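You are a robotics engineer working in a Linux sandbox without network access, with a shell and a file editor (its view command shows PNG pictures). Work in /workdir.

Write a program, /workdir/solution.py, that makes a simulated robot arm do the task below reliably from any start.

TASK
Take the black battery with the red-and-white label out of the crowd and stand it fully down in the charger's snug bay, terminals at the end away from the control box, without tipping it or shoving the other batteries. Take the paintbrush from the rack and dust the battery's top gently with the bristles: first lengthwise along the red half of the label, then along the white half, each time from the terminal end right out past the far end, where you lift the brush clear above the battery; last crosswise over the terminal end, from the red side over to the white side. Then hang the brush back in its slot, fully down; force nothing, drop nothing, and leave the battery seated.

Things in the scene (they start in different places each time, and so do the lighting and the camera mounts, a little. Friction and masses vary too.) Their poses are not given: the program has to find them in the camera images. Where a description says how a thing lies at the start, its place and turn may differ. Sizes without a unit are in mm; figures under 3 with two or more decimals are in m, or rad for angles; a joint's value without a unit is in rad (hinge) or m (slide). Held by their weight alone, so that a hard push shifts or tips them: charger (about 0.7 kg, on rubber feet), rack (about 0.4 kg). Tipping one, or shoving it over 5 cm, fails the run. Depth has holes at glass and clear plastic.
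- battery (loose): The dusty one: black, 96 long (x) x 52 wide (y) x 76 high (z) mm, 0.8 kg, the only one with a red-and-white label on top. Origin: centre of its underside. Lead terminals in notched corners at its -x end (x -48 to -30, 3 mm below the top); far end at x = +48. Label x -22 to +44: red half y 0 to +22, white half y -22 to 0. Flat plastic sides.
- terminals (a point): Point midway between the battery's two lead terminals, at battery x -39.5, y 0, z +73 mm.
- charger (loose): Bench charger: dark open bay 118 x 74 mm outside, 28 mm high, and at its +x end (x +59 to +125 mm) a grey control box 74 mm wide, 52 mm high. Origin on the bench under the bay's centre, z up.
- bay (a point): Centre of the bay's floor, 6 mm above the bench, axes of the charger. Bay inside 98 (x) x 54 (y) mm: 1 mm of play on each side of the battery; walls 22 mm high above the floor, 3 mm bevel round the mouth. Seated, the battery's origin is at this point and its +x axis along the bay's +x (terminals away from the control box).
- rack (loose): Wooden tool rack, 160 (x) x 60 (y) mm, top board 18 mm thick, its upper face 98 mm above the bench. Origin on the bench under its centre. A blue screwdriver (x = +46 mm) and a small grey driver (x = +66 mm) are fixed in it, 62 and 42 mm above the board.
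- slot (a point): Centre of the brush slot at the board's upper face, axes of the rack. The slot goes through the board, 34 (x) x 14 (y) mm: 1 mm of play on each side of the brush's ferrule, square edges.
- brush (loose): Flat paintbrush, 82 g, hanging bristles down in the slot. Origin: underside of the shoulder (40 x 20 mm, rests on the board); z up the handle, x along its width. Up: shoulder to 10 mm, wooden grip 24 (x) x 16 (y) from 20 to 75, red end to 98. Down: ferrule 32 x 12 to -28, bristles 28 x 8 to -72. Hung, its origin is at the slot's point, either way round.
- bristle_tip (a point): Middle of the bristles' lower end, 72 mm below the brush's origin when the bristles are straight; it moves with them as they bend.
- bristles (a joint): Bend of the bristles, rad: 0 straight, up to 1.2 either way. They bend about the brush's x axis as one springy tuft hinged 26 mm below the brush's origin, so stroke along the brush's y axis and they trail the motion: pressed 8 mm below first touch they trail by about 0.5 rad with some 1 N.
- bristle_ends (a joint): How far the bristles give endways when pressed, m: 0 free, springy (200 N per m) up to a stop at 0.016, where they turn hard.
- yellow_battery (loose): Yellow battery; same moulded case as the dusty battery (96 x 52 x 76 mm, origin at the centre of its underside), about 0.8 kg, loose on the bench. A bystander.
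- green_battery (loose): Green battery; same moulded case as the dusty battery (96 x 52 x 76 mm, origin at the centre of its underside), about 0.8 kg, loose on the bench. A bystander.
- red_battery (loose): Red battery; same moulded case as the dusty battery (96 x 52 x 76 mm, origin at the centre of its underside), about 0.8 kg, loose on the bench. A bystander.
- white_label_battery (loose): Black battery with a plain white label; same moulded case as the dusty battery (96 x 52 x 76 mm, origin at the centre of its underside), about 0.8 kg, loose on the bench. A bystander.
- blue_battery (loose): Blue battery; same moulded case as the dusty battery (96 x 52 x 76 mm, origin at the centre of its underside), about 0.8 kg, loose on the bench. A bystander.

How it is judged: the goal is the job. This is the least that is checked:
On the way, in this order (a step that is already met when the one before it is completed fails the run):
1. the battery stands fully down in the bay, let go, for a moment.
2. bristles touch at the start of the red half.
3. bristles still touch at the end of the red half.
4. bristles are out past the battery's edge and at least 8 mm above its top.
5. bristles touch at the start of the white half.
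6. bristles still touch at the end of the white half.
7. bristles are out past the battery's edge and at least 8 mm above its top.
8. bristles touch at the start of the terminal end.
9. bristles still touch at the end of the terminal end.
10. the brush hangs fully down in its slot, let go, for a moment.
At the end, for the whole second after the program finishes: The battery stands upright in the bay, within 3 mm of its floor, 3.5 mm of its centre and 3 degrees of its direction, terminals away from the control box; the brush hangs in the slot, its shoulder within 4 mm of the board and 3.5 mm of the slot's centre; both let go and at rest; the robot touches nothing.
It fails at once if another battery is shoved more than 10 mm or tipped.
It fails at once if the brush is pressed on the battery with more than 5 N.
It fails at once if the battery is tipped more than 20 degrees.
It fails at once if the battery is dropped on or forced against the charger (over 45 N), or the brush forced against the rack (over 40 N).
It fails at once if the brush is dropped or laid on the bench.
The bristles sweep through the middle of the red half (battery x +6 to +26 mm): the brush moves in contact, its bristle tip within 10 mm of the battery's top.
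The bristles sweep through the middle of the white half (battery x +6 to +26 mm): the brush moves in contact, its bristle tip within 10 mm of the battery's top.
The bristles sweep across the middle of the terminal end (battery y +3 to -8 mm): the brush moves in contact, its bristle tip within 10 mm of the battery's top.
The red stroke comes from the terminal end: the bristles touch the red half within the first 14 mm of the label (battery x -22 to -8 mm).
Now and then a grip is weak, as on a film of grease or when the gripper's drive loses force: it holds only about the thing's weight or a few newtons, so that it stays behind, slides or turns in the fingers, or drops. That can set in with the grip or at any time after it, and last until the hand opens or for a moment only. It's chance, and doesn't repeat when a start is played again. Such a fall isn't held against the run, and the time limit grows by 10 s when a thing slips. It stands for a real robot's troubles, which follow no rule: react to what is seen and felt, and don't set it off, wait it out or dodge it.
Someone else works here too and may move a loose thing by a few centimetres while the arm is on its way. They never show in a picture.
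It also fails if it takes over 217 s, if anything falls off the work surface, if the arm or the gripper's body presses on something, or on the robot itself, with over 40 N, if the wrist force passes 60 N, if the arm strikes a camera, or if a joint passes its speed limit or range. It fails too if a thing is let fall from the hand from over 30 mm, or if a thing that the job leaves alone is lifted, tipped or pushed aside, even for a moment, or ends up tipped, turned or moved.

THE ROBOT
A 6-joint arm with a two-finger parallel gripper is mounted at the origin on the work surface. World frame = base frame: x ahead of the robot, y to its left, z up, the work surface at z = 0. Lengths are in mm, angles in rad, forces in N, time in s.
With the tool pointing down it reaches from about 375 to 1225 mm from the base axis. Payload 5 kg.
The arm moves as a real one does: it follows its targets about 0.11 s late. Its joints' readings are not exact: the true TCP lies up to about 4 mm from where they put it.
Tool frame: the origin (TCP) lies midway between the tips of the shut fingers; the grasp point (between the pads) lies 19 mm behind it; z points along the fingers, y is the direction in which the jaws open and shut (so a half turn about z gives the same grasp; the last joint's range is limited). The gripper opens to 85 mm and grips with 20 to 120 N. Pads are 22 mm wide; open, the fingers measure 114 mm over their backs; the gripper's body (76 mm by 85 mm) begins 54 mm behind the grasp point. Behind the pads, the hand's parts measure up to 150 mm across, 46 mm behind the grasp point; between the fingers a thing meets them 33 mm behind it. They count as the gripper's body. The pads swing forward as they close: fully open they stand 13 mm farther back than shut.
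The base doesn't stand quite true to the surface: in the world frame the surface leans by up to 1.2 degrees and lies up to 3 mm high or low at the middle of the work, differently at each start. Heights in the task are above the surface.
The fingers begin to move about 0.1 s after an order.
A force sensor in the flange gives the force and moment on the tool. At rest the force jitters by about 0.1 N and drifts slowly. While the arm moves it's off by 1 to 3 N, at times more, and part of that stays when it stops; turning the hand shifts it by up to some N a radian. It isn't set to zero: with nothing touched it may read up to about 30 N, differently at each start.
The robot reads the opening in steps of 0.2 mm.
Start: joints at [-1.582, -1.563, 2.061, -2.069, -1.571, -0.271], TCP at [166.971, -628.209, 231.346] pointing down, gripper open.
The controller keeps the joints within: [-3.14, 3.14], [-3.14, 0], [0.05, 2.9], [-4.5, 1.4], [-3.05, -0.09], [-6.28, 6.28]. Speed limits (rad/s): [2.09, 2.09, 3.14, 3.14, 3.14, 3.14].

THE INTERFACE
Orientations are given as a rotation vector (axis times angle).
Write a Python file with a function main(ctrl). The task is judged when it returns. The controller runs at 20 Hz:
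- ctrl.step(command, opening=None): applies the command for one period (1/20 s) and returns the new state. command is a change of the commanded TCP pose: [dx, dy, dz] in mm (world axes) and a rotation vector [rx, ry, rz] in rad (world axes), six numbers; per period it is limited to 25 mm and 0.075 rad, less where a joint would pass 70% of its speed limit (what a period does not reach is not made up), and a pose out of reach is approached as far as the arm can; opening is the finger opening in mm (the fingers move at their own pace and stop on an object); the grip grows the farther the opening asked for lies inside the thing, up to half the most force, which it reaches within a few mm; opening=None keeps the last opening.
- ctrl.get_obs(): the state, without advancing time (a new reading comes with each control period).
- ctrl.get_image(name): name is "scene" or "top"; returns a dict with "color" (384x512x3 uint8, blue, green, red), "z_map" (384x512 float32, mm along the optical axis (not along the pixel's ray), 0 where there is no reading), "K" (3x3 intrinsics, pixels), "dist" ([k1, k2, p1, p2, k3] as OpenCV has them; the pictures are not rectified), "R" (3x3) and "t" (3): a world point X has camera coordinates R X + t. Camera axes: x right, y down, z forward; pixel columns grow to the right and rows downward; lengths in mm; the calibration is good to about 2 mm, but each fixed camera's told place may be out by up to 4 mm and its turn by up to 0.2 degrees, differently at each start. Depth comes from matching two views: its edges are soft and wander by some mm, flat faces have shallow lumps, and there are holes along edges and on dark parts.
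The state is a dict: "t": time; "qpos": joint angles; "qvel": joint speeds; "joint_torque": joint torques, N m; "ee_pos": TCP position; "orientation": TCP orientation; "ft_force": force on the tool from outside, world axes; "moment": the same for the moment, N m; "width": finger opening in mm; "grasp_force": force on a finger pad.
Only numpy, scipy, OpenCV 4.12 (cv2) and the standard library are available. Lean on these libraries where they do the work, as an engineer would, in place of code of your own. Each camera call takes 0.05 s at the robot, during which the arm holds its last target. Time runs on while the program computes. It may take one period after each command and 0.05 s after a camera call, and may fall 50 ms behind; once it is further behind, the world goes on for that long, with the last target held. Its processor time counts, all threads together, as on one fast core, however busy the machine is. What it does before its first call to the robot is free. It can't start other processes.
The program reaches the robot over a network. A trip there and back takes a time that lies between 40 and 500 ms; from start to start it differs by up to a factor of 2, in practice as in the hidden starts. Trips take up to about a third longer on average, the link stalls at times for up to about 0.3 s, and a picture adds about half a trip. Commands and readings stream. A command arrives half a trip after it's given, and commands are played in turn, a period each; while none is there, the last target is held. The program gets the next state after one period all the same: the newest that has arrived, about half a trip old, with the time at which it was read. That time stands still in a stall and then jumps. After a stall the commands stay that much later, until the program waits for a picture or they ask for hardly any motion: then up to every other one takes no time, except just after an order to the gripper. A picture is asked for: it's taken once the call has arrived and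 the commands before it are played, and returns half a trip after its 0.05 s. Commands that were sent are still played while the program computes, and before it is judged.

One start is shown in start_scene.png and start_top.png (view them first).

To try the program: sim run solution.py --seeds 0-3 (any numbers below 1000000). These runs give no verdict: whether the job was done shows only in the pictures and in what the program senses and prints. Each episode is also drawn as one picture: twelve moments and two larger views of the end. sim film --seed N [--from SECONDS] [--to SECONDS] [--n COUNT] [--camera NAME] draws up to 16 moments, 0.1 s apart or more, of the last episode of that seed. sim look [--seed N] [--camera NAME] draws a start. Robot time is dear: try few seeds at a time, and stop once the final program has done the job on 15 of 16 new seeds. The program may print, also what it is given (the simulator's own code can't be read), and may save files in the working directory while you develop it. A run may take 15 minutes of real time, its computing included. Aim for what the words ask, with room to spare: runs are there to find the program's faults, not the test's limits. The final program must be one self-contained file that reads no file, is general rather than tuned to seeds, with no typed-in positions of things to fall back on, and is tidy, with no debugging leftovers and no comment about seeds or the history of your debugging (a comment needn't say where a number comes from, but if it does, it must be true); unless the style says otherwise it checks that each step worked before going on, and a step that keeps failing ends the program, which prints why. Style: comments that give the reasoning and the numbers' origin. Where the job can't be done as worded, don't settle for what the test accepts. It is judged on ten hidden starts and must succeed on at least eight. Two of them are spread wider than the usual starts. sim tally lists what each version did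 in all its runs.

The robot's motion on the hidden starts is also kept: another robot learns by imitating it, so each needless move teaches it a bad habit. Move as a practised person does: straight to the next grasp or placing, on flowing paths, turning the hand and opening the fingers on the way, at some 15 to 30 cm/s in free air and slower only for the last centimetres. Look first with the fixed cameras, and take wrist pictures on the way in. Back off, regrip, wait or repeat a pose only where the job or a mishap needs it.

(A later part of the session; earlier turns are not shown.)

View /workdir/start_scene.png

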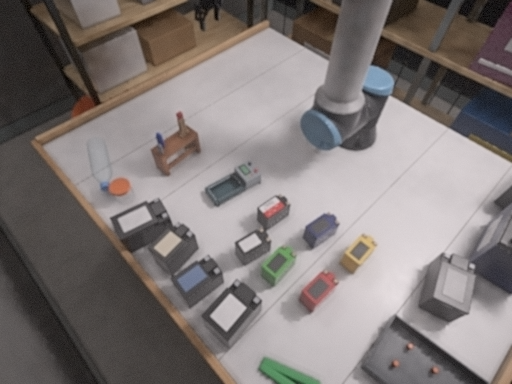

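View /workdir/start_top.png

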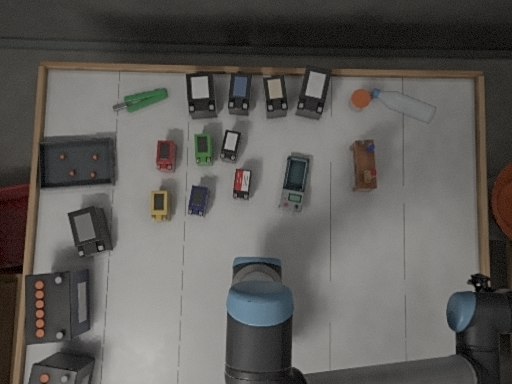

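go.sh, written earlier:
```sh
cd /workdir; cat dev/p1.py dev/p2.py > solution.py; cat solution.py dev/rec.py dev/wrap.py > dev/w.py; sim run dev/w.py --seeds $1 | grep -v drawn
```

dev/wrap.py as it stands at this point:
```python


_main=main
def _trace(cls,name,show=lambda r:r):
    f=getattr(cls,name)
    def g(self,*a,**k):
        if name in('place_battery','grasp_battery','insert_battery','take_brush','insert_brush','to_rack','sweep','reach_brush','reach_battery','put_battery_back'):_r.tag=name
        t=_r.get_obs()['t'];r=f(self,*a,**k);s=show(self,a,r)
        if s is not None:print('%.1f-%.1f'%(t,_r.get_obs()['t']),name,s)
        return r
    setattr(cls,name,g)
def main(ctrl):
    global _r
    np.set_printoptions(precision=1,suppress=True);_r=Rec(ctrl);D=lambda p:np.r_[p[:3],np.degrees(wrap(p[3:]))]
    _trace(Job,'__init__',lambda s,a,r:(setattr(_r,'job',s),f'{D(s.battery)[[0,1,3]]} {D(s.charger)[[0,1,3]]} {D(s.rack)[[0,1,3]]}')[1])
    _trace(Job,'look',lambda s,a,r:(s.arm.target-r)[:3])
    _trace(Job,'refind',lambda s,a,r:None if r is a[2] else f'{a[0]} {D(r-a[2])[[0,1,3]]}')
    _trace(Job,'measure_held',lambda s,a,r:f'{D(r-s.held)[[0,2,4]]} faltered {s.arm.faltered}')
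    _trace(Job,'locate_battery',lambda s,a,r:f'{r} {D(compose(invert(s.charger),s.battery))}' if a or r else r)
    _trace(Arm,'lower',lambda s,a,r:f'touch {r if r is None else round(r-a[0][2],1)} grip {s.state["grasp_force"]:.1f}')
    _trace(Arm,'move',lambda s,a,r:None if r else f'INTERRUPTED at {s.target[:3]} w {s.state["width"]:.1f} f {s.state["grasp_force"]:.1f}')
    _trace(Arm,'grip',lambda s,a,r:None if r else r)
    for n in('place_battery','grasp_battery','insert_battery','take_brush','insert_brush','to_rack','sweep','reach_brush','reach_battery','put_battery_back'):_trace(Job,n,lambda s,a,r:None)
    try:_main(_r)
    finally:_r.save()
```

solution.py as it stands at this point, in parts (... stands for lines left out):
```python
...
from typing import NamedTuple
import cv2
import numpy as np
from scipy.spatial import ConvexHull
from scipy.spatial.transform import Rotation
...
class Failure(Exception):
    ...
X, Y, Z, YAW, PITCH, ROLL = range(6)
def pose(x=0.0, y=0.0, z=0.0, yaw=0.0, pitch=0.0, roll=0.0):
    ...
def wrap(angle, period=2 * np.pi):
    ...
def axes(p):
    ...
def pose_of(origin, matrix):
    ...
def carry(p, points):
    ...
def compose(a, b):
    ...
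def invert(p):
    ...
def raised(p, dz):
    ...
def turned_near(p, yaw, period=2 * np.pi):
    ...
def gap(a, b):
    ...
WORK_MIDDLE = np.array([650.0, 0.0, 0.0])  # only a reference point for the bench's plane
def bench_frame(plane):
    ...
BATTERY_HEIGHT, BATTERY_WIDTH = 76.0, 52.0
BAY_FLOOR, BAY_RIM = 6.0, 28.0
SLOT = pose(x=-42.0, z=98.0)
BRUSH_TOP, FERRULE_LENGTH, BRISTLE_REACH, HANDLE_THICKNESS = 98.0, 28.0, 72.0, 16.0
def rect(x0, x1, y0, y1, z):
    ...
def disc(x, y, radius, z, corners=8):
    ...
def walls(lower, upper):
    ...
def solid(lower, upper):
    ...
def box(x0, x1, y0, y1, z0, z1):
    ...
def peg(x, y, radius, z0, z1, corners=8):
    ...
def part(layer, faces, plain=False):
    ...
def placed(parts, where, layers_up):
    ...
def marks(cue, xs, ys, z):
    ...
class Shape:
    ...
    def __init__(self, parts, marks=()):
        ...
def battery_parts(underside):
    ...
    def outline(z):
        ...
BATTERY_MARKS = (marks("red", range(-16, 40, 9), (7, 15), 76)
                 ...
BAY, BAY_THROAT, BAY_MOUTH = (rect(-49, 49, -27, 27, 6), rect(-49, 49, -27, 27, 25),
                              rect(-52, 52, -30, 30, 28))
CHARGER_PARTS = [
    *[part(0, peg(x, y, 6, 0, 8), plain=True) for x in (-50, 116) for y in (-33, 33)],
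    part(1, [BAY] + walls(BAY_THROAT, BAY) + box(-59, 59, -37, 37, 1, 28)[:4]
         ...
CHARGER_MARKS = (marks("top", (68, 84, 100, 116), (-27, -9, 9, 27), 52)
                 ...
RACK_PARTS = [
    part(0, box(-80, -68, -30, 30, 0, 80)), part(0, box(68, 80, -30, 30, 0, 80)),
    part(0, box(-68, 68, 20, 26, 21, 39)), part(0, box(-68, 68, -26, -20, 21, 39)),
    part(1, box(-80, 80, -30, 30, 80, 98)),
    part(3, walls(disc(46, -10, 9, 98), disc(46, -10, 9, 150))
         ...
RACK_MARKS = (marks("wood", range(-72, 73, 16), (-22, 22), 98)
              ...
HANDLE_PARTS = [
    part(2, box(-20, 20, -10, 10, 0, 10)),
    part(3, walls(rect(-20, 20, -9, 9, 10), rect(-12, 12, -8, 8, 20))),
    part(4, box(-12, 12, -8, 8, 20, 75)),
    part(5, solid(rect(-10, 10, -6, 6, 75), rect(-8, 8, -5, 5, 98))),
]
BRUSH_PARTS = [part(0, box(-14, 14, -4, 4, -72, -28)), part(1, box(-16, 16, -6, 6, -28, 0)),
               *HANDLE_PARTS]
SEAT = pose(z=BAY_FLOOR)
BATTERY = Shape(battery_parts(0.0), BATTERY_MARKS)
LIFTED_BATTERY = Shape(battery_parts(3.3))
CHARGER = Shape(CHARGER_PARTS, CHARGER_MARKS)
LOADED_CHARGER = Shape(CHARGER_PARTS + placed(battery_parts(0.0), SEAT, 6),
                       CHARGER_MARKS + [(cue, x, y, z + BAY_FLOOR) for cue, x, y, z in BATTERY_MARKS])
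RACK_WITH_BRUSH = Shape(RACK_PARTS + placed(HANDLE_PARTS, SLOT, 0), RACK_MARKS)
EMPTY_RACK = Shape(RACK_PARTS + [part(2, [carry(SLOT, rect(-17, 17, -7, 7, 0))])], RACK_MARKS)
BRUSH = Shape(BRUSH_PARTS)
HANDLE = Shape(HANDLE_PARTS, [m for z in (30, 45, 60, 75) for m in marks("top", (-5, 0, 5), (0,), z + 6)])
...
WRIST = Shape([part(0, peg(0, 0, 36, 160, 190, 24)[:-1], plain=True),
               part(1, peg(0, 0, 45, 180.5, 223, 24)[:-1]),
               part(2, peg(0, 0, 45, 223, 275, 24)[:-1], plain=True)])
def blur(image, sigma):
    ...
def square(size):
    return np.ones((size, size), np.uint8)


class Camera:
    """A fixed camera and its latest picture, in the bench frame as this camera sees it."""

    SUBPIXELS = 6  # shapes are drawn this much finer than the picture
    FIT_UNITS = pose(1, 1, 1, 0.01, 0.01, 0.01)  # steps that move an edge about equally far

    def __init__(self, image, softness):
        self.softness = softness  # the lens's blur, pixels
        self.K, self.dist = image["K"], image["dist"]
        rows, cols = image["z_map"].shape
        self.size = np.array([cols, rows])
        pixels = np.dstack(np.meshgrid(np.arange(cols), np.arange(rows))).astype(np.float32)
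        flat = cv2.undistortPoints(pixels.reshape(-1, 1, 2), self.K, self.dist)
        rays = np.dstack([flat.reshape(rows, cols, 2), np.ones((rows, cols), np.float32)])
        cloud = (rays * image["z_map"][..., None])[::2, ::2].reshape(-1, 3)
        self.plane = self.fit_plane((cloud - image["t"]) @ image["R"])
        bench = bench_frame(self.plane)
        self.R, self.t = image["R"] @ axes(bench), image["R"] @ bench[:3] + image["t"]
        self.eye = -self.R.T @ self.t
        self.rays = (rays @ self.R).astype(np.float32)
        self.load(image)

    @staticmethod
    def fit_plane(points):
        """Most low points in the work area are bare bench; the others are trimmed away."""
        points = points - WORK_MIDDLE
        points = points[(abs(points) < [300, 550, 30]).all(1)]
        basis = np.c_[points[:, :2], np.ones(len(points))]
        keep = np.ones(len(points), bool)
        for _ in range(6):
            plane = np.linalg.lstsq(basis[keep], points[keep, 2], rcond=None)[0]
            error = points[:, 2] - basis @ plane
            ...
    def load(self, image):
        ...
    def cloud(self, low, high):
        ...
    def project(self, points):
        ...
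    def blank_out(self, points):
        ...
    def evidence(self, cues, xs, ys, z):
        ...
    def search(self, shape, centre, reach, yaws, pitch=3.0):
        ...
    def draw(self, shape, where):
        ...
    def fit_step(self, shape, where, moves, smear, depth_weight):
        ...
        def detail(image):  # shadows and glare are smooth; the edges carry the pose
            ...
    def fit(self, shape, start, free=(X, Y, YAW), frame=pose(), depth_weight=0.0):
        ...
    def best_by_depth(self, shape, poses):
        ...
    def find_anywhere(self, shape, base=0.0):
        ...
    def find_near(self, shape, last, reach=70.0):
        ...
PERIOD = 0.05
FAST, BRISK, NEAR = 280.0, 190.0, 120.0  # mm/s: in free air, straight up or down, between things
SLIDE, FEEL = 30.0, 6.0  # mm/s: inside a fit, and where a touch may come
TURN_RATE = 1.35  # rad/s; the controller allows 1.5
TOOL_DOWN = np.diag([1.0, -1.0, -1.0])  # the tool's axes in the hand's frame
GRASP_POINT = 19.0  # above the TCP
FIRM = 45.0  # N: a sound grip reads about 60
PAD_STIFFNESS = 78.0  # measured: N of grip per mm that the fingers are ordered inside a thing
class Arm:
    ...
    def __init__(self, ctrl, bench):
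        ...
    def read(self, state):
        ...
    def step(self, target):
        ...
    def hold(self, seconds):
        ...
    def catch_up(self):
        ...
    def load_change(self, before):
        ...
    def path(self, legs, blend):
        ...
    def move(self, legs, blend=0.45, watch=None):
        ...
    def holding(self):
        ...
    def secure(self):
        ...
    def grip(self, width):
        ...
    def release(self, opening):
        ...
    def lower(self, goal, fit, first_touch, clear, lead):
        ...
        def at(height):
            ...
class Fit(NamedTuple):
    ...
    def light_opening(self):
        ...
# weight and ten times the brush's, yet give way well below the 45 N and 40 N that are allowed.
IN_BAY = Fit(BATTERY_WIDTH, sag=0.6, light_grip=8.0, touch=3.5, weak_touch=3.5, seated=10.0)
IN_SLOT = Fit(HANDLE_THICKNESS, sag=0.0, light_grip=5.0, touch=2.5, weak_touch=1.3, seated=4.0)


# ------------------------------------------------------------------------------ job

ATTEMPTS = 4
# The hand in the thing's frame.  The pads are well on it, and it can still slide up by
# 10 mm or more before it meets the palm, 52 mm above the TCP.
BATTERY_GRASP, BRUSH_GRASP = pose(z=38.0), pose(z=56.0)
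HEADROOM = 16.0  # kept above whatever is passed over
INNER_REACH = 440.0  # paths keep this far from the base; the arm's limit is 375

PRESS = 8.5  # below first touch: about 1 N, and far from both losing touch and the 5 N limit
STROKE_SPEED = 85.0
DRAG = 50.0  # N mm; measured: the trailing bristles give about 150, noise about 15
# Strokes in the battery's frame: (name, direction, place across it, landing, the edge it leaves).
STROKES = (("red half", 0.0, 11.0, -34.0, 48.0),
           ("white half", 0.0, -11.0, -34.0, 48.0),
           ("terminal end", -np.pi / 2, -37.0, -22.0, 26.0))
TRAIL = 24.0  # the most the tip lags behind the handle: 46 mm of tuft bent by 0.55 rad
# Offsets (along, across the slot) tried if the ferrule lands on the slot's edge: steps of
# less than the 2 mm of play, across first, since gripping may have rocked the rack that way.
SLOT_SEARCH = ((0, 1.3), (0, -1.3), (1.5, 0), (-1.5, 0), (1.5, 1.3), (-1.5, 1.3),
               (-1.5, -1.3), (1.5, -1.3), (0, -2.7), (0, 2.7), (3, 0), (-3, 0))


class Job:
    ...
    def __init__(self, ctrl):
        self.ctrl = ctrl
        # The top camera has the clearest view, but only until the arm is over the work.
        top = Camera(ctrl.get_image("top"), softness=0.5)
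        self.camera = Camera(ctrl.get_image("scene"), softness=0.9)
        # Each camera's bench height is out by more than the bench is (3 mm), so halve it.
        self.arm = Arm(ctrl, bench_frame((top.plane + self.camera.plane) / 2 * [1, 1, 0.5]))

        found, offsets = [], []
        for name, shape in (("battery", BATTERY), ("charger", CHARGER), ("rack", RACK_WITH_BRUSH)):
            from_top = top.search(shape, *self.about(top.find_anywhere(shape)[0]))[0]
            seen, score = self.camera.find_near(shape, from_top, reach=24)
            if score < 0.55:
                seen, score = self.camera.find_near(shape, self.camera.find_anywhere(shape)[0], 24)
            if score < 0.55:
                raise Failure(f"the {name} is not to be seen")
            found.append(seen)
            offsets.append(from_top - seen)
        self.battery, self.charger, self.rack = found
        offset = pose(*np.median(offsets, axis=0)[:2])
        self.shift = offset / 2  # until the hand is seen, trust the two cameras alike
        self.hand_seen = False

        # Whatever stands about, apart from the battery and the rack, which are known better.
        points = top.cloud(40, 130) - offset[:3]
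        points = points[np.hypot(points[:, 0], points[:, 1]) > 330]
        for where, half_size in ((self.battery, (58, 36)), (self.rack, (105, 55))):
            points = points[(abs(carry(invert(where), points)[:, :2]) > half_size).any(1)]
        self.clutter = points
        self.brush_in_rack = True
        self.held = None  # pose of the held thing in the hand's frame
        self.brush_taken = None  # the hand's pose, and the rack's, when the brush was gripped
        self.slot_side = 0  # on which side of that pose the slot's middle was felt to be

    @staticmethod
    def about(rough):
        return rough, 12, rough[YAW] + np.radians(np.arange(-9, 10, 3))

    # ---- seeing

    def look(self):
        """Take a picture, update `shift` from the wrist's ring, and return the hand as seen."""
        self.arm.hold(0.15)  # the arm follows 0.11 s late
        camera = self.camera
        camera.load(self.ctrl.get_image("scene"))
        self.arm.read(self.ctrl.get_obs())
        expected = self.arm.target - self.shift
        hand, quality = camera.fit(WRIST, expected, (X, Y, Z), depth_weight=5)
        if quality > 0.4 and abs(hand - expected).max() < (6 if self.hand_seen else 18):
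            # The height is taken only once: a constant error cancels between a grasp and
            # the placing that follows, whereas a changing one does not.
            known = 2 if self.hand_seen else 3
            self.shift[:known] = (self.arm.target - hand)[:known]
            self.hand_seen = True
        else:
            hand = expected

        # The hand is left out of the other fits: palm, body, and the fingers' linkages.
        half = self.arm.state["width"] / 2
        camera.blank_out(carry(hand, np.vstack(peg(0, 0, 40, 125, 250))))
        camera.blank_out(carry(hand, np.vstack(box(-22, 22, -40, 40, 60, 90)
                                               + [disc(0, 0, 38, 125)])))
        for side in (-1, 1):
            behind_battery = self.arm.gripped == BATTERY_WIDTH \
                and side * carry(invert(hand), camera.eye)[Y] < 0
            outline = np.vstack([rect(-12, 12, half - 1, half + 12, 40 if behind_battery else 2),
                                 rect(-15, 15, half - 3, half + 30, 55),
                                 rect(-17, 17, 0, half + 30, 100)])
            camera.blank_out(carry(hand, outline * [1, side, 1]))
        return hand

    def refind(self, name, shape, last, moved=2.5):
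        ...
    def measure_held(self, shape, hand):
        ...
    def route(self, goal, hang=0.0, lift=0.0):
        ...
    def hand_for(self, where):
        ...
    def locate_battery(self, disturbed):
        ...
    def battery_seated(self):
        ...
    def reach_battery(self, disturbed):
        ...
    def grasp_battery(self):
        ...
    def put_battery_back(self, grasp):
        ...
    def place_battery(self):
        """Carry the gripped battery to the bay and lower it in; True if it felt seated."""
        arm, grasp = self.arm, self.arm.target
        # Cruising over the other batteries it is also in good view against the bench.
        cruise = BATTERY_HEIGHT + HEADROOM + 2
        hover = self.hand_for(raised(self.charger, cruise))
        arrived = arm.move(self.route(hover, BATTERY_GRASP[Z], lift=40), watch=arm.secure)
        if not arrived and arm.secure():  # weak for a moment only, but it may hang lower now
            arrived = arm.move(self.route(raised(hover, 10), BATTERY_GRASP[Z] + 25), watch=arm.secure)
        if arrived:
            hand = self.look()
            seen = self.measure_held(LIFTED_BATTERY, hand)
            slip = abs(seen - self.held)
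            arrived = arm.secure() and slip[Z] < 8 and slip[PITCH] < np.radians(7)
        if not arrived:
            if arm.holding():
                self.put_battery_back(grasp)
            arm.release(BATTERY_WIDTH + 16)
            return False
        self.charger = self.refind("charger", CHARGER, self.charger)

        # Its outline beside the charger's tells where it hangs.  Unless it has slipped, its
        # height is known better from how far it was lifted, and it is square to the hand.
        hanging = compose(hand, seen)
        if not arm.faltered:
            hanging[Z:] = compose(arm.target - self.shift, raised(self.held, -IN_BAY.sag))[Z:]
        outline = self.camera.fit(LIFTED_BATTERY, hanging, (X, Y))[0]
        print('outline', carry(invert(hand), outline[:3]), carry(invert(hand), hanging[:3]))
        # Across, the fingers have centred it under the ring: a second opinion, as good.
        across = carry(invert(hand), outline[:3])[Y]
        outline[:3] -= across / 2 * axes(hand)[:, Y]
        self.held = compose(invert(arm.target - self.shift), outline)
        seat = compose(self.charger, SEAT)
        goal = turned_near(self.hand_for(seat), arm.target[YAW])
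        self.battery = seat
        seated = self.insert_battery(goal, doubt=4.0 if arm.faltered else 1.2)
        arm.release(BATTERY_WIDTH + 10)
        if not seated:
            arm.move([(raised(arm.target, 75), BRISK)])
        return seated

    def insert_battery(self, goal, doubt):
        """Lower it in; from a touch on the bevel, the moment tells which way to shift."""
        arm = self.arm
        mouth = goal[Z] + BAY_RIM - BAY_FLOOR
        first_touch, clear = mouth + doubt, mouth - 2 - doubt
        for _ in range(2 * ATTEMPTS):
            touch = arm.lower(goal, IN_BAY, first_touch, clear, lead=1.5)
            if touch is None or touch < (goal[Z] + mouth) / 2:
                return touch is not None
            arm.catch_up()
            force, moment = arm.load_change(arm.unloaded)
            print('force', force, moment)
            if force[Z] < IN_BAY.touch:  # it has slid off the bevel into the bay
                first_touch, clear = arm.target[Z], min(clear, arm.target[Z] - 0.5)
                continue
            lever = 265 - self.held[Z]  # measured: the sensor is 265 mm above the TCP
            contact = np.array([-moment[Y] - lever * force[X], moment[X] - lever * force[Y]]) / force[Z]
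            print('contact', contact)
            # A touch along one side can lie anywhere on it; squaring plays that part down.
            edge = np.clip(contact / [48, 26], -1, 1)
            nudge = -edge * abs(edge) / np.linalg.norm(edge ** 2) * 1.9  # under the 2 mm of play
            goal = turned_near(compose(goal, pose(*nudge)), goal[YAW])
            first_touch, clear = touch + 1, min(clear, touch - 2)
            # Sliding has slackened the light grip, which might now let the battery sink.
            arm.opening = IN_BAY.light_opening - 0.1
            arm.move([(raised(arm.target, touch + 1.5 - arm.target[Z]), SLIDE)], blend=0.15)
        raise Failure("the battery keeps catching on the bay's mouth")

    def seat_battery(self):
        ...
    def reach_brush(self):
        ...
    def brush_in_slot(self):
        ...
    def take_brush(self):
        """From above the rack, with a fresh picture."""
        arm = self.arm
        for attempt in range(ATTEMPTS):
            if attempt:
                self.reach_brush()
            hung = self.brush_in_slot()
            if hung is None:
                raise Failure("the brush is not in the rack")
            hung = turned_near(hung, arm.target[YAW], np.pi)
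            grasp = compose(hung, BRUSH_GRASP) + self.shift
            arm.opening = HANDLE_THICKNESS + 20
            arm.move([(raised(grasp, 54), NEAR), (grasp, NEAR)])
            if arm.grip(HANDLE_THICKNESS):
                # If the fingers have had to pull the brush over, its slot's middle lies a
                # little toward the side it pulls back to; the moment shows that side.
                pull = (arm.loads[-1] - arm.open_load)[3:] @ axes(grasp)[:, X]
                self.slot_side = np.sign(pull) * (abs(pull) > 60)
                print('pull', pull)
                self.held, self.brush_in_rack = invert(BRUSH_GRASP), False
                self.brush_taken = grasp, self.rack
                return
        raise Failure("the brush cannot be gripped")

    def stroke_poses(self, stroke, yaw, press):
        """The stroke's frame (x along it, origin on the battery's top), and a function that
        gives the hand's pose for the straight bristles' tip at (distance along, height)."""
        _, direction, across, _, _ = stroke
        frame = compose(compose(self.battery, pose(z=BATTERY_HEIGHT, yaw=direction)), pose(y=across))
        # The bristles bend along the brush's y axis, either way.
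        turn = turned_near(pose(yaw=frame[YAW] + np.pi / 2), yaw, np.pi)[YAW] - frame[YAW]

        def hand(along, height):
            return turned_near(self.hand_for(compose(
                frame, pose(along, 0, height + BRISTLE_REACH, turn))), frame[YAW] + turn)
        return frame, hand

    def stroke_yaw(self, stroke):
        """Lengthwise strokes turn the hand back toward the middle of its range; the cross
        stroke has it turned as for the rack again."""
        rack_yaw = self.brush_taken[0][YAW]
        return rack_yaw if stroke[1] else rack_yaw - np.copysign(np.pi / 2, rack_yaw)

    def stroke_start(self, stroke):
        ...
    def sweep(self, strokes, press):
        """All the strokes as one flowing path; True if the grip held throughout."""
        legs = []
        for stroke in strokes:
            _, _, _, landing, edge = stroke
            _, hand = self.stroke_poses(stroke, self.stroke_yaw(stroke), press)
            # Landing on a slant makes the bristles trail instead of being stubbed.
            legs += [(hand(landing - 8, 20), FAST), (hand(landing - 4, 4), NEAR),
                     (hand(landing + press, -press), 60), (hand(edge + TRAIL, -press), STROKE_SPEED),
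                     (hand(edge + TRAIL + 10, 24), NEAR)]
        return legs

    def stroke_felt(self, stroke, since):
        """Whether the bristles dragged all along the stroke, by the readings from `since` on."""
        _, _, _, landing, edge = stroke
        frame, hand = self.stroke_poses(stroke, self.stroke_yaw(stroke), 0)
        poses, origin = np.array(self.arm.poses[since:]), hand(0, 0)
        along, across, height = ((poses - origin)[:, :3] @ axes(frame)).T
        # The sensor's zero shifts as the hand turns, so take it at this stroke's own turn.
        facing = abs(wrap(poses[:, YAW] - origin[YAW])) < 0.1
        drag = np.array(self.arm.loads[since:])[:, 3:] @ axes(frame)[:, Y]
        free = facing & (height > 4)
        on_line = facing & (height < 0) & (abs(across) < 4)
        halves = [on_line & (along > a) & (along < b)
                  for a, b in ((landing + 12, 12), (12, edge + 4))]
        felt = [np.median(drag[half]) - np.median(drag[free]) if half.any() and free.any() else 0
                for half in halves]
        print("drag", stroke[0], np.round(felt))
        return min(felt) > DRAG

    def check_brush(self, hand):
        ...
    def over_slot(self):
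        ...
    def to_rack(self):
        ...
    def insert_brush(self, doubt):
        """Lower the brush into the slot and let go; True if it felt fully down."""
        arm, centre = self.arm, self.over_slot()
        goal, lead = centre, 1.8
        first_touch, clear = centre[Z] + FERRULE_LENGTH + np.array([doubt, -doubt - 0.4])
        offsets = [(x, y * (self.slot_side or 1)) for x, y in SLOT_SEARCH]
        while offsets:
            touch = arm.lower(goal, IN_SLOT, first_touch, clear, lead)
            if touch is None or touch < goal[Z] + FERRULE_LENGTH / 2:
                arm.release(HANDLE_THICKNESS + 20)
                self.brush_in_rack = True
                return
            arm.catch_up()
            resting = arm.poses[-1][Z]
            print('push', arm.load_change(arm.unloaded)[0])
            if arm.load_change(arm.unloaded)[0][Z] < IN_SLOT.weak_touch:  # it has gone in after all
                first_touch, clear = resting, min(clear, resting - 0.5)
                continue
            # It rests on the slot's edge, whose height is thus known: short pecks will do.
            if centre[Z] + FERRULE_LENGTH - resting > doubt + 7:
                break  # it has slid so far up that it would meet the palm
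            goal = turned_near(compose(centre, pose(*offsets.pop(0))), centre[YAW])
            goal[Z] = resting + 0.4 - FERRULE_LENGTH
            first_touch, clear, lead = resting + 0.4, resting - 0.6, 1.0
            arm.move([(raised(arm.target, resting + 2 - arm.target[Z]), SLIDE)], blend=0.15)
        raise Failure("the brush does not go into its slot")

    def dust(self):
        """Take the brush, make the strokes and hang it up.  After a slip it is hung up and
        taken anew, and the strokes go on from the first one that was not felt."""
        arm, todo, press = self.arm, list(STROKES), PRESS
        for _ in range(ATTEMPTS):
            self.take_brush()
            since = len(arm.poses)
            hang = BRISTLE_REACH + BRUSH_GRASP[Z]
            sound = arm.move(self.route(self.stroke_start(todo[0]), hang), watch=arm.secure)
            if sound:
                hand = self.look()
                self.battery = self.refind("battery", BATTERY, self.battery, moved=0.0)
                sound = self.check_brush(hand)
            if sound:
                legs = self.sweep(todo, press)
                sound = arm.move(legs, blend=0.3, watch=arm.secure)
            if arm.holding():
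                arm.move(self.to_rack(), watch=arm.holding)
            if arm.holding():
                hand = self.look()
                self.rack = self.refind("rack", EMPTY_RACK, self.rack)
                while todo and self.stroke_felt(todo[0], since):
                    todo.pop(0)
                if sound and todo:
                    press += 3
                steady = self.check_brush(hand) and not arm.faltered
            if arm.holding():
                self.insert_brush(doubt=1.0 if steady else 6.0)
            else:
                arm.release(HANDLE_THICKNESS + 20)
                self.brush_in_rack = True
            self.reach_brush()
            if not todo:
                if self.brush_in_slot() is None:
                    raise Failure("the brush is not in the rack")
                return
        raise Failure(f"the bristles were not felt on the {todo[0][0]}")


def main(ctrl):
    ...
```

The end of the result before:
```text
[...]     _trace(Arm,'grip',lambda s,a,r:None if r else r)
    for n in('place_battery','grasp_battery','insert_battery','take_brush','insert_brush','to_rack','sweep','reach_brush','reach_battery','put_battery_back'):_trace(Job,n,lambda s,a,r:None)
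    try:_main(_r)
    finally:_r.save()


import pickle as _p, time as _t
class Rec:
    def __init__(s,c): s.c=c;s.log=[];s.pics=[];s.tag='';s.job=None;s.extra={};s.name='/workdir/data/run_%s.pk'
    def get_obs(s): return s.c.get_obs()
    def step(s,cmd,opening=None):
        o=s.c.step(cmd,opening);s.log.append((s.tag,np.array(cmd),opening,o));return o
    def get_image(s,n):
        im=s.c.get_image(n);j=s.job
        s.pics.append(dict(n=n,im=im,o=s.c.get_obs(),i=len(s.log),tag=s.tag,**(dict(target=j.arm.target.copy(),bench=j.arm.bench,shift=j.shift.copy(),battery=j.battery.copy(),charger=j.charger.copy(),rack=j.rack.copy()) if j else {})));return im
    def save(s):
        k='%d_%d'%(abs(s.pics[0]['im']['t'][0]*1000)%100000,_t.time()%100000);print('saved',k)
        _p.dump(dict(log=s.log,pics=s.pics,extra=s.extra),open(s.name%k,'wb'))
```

```bash
cd /workdir; cp dev/p2.py dev/p2_old.py; python3 - <<'E'
s=open('dev/p2.py').read()
def rep(a,b,n=1):
    global s
    assert s.count(a)==n,(a,s.count(a))
    s=s.replace(a,b)
rep('''            from_top = top.search(shape, *self.about(top.find_anywhere(shape)[0]))[0]
''','''            rough = top.find_anywhere(shape)[0]
            from_top = top.search(shape, rough, 12, rough[YAW] + np.radians(np.arange(-9, 10, 3)))[0]
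''')
rep('''    @staticmethod
    def about(rough):
        return rough, 12, rough[YAW] + np.radians(np.arange(-9, 10, 3))

''','')
rep('''        self.hand_seen = False
''','''        self.height_seen = False  # whether shift's height has been measured
        self.ring_seen = False  # whether the latest picture showed the wrist's ring
''')
rep('''        if quality > 0.4 and abs(hand - expected).max() < (6 if self.hand_seen else 18):
''','''        # The joints' error of up to 4 mm can reverse from one place to the next.
        doubt = 11 if self.height_seen else 18
        self.ring_seen = quality > 0.4 and abs(hand - expected).max() < doubt
        if self.ring_seen:
''')
rep("known = 2 if self.hand_seen else 3","known = 2 if self.height_seen else 3")
rep("self.hand_seen = True","self.height_seen = True")
rep('''        print('outline', carry(invert(hand), outline[:3]), carry(invert(hand), hanging[:3]))
        # Across, the fingers have centred it under the ring: a second opinion, as good.
        across = carry(invert(hand), outline[:3])[Y]
        outline[:3] -= across / 2 * axes(hand)[:, Y]
''','''        if self.ring_seen:  # across, the fingers have centred it under the ring: a second opinion
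            across = carry(invert(hand), outline[:3])[Y]
            outline[:3] -= across / 2 * axes(hand)[:, Y]
''')
rep("            print('force', force, moment)\n","")
rep("            print('contact', contact)\n","")
rep("                print('pull', pull)\n","")
rep("            print('push', arm.load_change(arm.unloaded)[0])\n","")
rep('''        print("drag", stroke[0], np.round(felt))\n''',"")
rep("def stroke_poses(self, stroke, yaw, press):","def stroke_poses(self, stroke):")
rep('''        _, direction, across, _, _ = stroke
        frame = compose(compose(self.battery, pose(z=BATTERY_HEIGHT, yaw=direction)), pose(y=across))
        # The bristles bend along the brush's y axis, either way.
''','''        frame = compose(compose(self.battery, pose(z=BATTERY_HEIGHT, yaw=stroke.direction)),
                        pose(y=stroke.across))
        # The bristles bend along the brush's y axis, either way.  Lengthwise strokes turn the
        # hand toward the middle of its range; the cross stroke turns it back as for the rack.
        yaw = self.brush_taken[0][YAW]
        if not stroke.direction:
            yaw -= np.copysign(np.pi / 2, yaw)
''')
a=s.index("    def stroke_yaw(");b=s.index("    def stroke_felt(")
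s=s[:a]+'''    def stroke_legs(self, stroke, press):
        """From above its start to above and beyond the battery's edge."""
        hand, landing, out = self.stroke_poses(stroke)[1], stroke.landing, stroke.edge + TRAIL
        # Landing on a slant makes the bristles trail instead of being stubbed.
        return [(hand(landing - 8, 20), FAST), (hand(landing - 4, 4), NEAR),
                (hand(landing + press, -press), 60), (hand(out, -press), STROKE_SPEED),
                (hand(out + 10, 24), NEAR)]

'''+s[b:]
rep('''        _, _, _, landing, edge = stroke
        frame, hand = self.stroke_poses(stroke, self.stroke_yaw(stroke), 0)
''','''        frame, hand = self.stroke_poses(stroke)
''')
rep("((landing + 12, 12), (12, edge + 4))","((stroke.landing + 12, 12), (12, stroke.edge + 4))")
rep('''            sound = arm.move(self.route(self.stroke_start(todo[0]), hang), watch=arm.secure)
''','''            start = self.stroke_legs(todo[0], press)[0][0]
            sound = arm.move(self.route(start, hang), watch=arm.secure)
''')
rep('''                legs = self.sweep(todo, press)
''','''                legs = [leg for stroke in todo for leg in self.stroke_legs(stroke, press)]
''')
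rep('''# Strokes in the battery's frame: (name, direction, place across it, landing, the edge it leaves).
STROKES = (("red half", 0.0, 11.0, -34.0, 48.0),
           ("white half", 0.0, -11.0, -34.0, 48.0),
           ("terminal end", -np.pi / 2, -37.0, -22.0, 26.0))
''','''STROKES = (Stroke("red half", direction=0.0, across=11.0, landing=-34.0, edge=48.0),
           Stroke("white half", direction=0.0, across=-11.0, landing=-34.0, edge=48.0),
           Stroke("terminal end", direction=-np.pi / 2, across=-37.0, landing=-22.0, edge=26.0))
''')
rep('''ATTEMPTS = 4
''','''class Stroke(NamedTuple):
    """A straight stroke over the battery's top, measured from the middle of that."""
    name: str
    direction: float  # from the battery's x axis
    across: float  # how far to the left of the middle it runs
    landing: float  # where along it the bristles come down
    edge: float  # where along it the battery ends


ATTEMPTS = 4
''')
rep("todo[0][0]}","todo[0].name}")
open('dev/p2.py','w').write(s)
w=open('dev/wrap.py').read().replace("'sweep'","'stroke_legs'")
w=w.replace("    try:_main","    _trace(Job,'stroke_felt',lambda s,a,r:None if r else f'{a[0].name} NOT FELT')\n    try:_main").replace("lambda s,a,r:(s.arm.target-r)[:3]","lambda s,a,r:f'{(s.arm.target-r)[:3]} {\"\" if s.ring_seen else \"NO RING\"}'")
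open('dev/wrap.py','w').write(w)
E
sh dev/go.sh 12-15
```

```text
seed 12: ran (36.68 s, 1.27 s of it while the program computed)
  peaks (forces smoothed over 0.04 s; joint_speed as a share of its limit): {'wrist_N': 18.26, 'joint_speed': 0.6}
  printed:
    0.0-0.8 __init__ [617.3 348.7  -7.5] [ 419.4 -114.   170.7] [ 605.3 -356.4  -11.1]
    5.1-5.5 look [ 1.8 -1.3  1.7] 
    5.5-5.6 locate_battery True [-120.4 -488.5    0.  -178.2    0.     0. ]
    10.3-10.7 look [ 1.3 -3.2  3.3] 
    10.7-10.8 measure_held [-1.2  0.8 -1. ] faltered False
    10.9-14.2 lower touch 1.1 grip 8.2
    16.2-16.6 look [ 0.4 -2.5  2.5] 
    16.7-16.8 locate_battery True [0.6 0.9 6.  0.3 0.  0. ]
    20.3-20.7 look [ 2.1 -0.8  4.1] 
    20.7-20.8 refind battery [ 0.  -0.  -0.2]
    20.8-20.9 measure_held [0.  0.6 0. ] faltered False
    29.5-29.9 look [ 0.1 -2.5  2.5] 
    30.0-30.0 measure_held [ 0.  -0.1  0. ] faltered False
    30.0-31.3 lower touch 27.8 grip 2.9
    31.8-33.9 lower touch -0.1 grip 3.5
    34.7-35.2 look [-0.1 -2.5  2.4] 
    Done: the battery is seated and dusted, and the brush is back in its slot.
    saved 30890_21773
seed 13: ran (36.28 s, 1.19 s of it while the program computed)
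  peaks (forces smoothed over 0.04 s; joint_speed as a share of its limit): {'wrist_N': 23.51, 'joint_speed': 0.57}; upsets: ['battery was moved 32 mm at 4.3 s']
  printed:
    0.0-0.7 __init__ [611.7 378.1  -0.3] [523.3 -74.4 173. ] [ 489.4 -327.2  -14.3]
    5.1-5.5 look [ 5.2 -1.2 -1.3] 
    5.5-5.5 locate_battery True [ -19.  -431.2    0.  -172.9    0.     0. ]
    10.1-10.6 look [ 3.3 -4.1 -1.8] 
    10.6-10.7 measure_held [-1.8 -2.8  0.1] faltered False
    10.7-14.4 lower touch 0.5 grip 8.8
    16.3-16.8 look [ 3.2 -4.3 -1.1] 
    16.9-17.0 locate_battery True [0.2 0.  6.  0.1 0.  0. ]
    20.5-20.9 look [ 3.6 -3.9 -2.4] 
    20.9-21.0 refind battery [-0.2  0.  -0.2]
    21.0-21.1 measure_held [0.  0.1 0. ] faltered False
    29.7-30.3 look [ 2.6 -4.2 -1.2] 
    30.3-30.4 measure_held [ 0.  -0.3  0. ] faltered False
    30.4-33.5 lower touch -0.1 grip 3.0
    34.4-34.8 look [ 3.1 -3.9 -1.3] 
    Done: the battery is seated and dusted, and the brush is back in its slot.
    saved 14254_21776
seed 14: ran (37.27 s, 1.13 s of it while the program computed)
  peaks (forces smoothed over 0.04 s; joint_speed as a share of its limit): {'wrist_N': 18.97, 'joint_speed': 0.46}
  printed:
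    0.0-0.7 __init__ [394.  262.3  -4.8] [ 436.1    0.4 -169.5] [ 565.7 -211.7    6.6]
    4.7-5.1 look [ 3.6 -2.9 -1.3] 
    5.1-5.2 locate_battery True [  -6.4 -265.2    0.   164.7    0.     0. ]
    9.6-10.0 look [ 2.9 -4.5  0.5] 
    10.0-10.2 measure_held [ 1.   1.  -0.9] faltered False
    10.2-12.2 lower touch 20.0 grip 8.0
    12.9-15.5 lower touch 1.3 grip 8.8
    17.3-17.8 look [ 2.  -5.   0.1] 
    17.9-18.0 locate_battery True [-0.3 -0.2  6.   0.   0.   0. ]
    21.5-22.1 look [ 2.3 -4.6 -0.5] 
    22.1-22.2 refind battery [-1.1 -1.  -0.8]
    22.2-22.2 measure_held [0.  1.1 0. ] faltered False
    30.8-31.2 look [ 1.7 -4.6  0.3] 
    31.3-31.4 measure_held [0.  3.2 0. ] faltered False
    31.4-34.5 lower touch -0.2 grip 3.7
    35.4-35.8 look [ 1.6 -4.6  0.1] 
    Done: the battery is seated and dusted, and the brush is back in its slot.
    saved 39292_21772
seed 15: ran (37.04 s, 1.41 s of it while the program computed)
  peaks (forces smoothed over 0.04 s; joint_speed as a share of its limit): {'wrist_N': 15.48, 'joint_speed': 0.54}
  printed:
    0.0-0.8 __init__ [570.2 174.    9.8] [502.   38.5 166.9] [ 529.5 -390.3   -4.1]
    4.4-4.8 look [ 3.1 -1.  -0.7] 
    4.9-4.9 locate_battery True [ -36.  -147.4    0.  -157.2    0.     0. ]
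    9.2-10.0 look [ 2.4 -2.7  0.4] 
    10.0-10.1 measure_held [ 1.1 -1.8 -0.4] faltered False
    10.2-13.8 lower touch 1.0 grip 6.9
    16.3-16.7 look [ 1.4 -5.   0.5] 
    16.8-16.8 locate_battery True [ 0.6 -0.5  6.  -0.2  0.   0. ]
    20.7-21.1 look [ 2.6 -2.9 -0.4] 
    21.1-21.2 refind battery [-0.6 -0.2 -0.4]
    21.2-21.3 measure_held [0.  1.4 0. ] faltered False
    30.6-31.0 look [ 1.4 -3.9  0.7] 
    31.1-31.1 measure_held [ 0.  -3.2  0. ] faltered False
    31.1-34.2 lower touch -0.1 grip 3.5
    35.1-35.5 look [ 1.5 -4.1  1.2] 
    Done: the battery is seated and dusted, and the brush is back in its slot.
    saved 12634_21774
4 run
```

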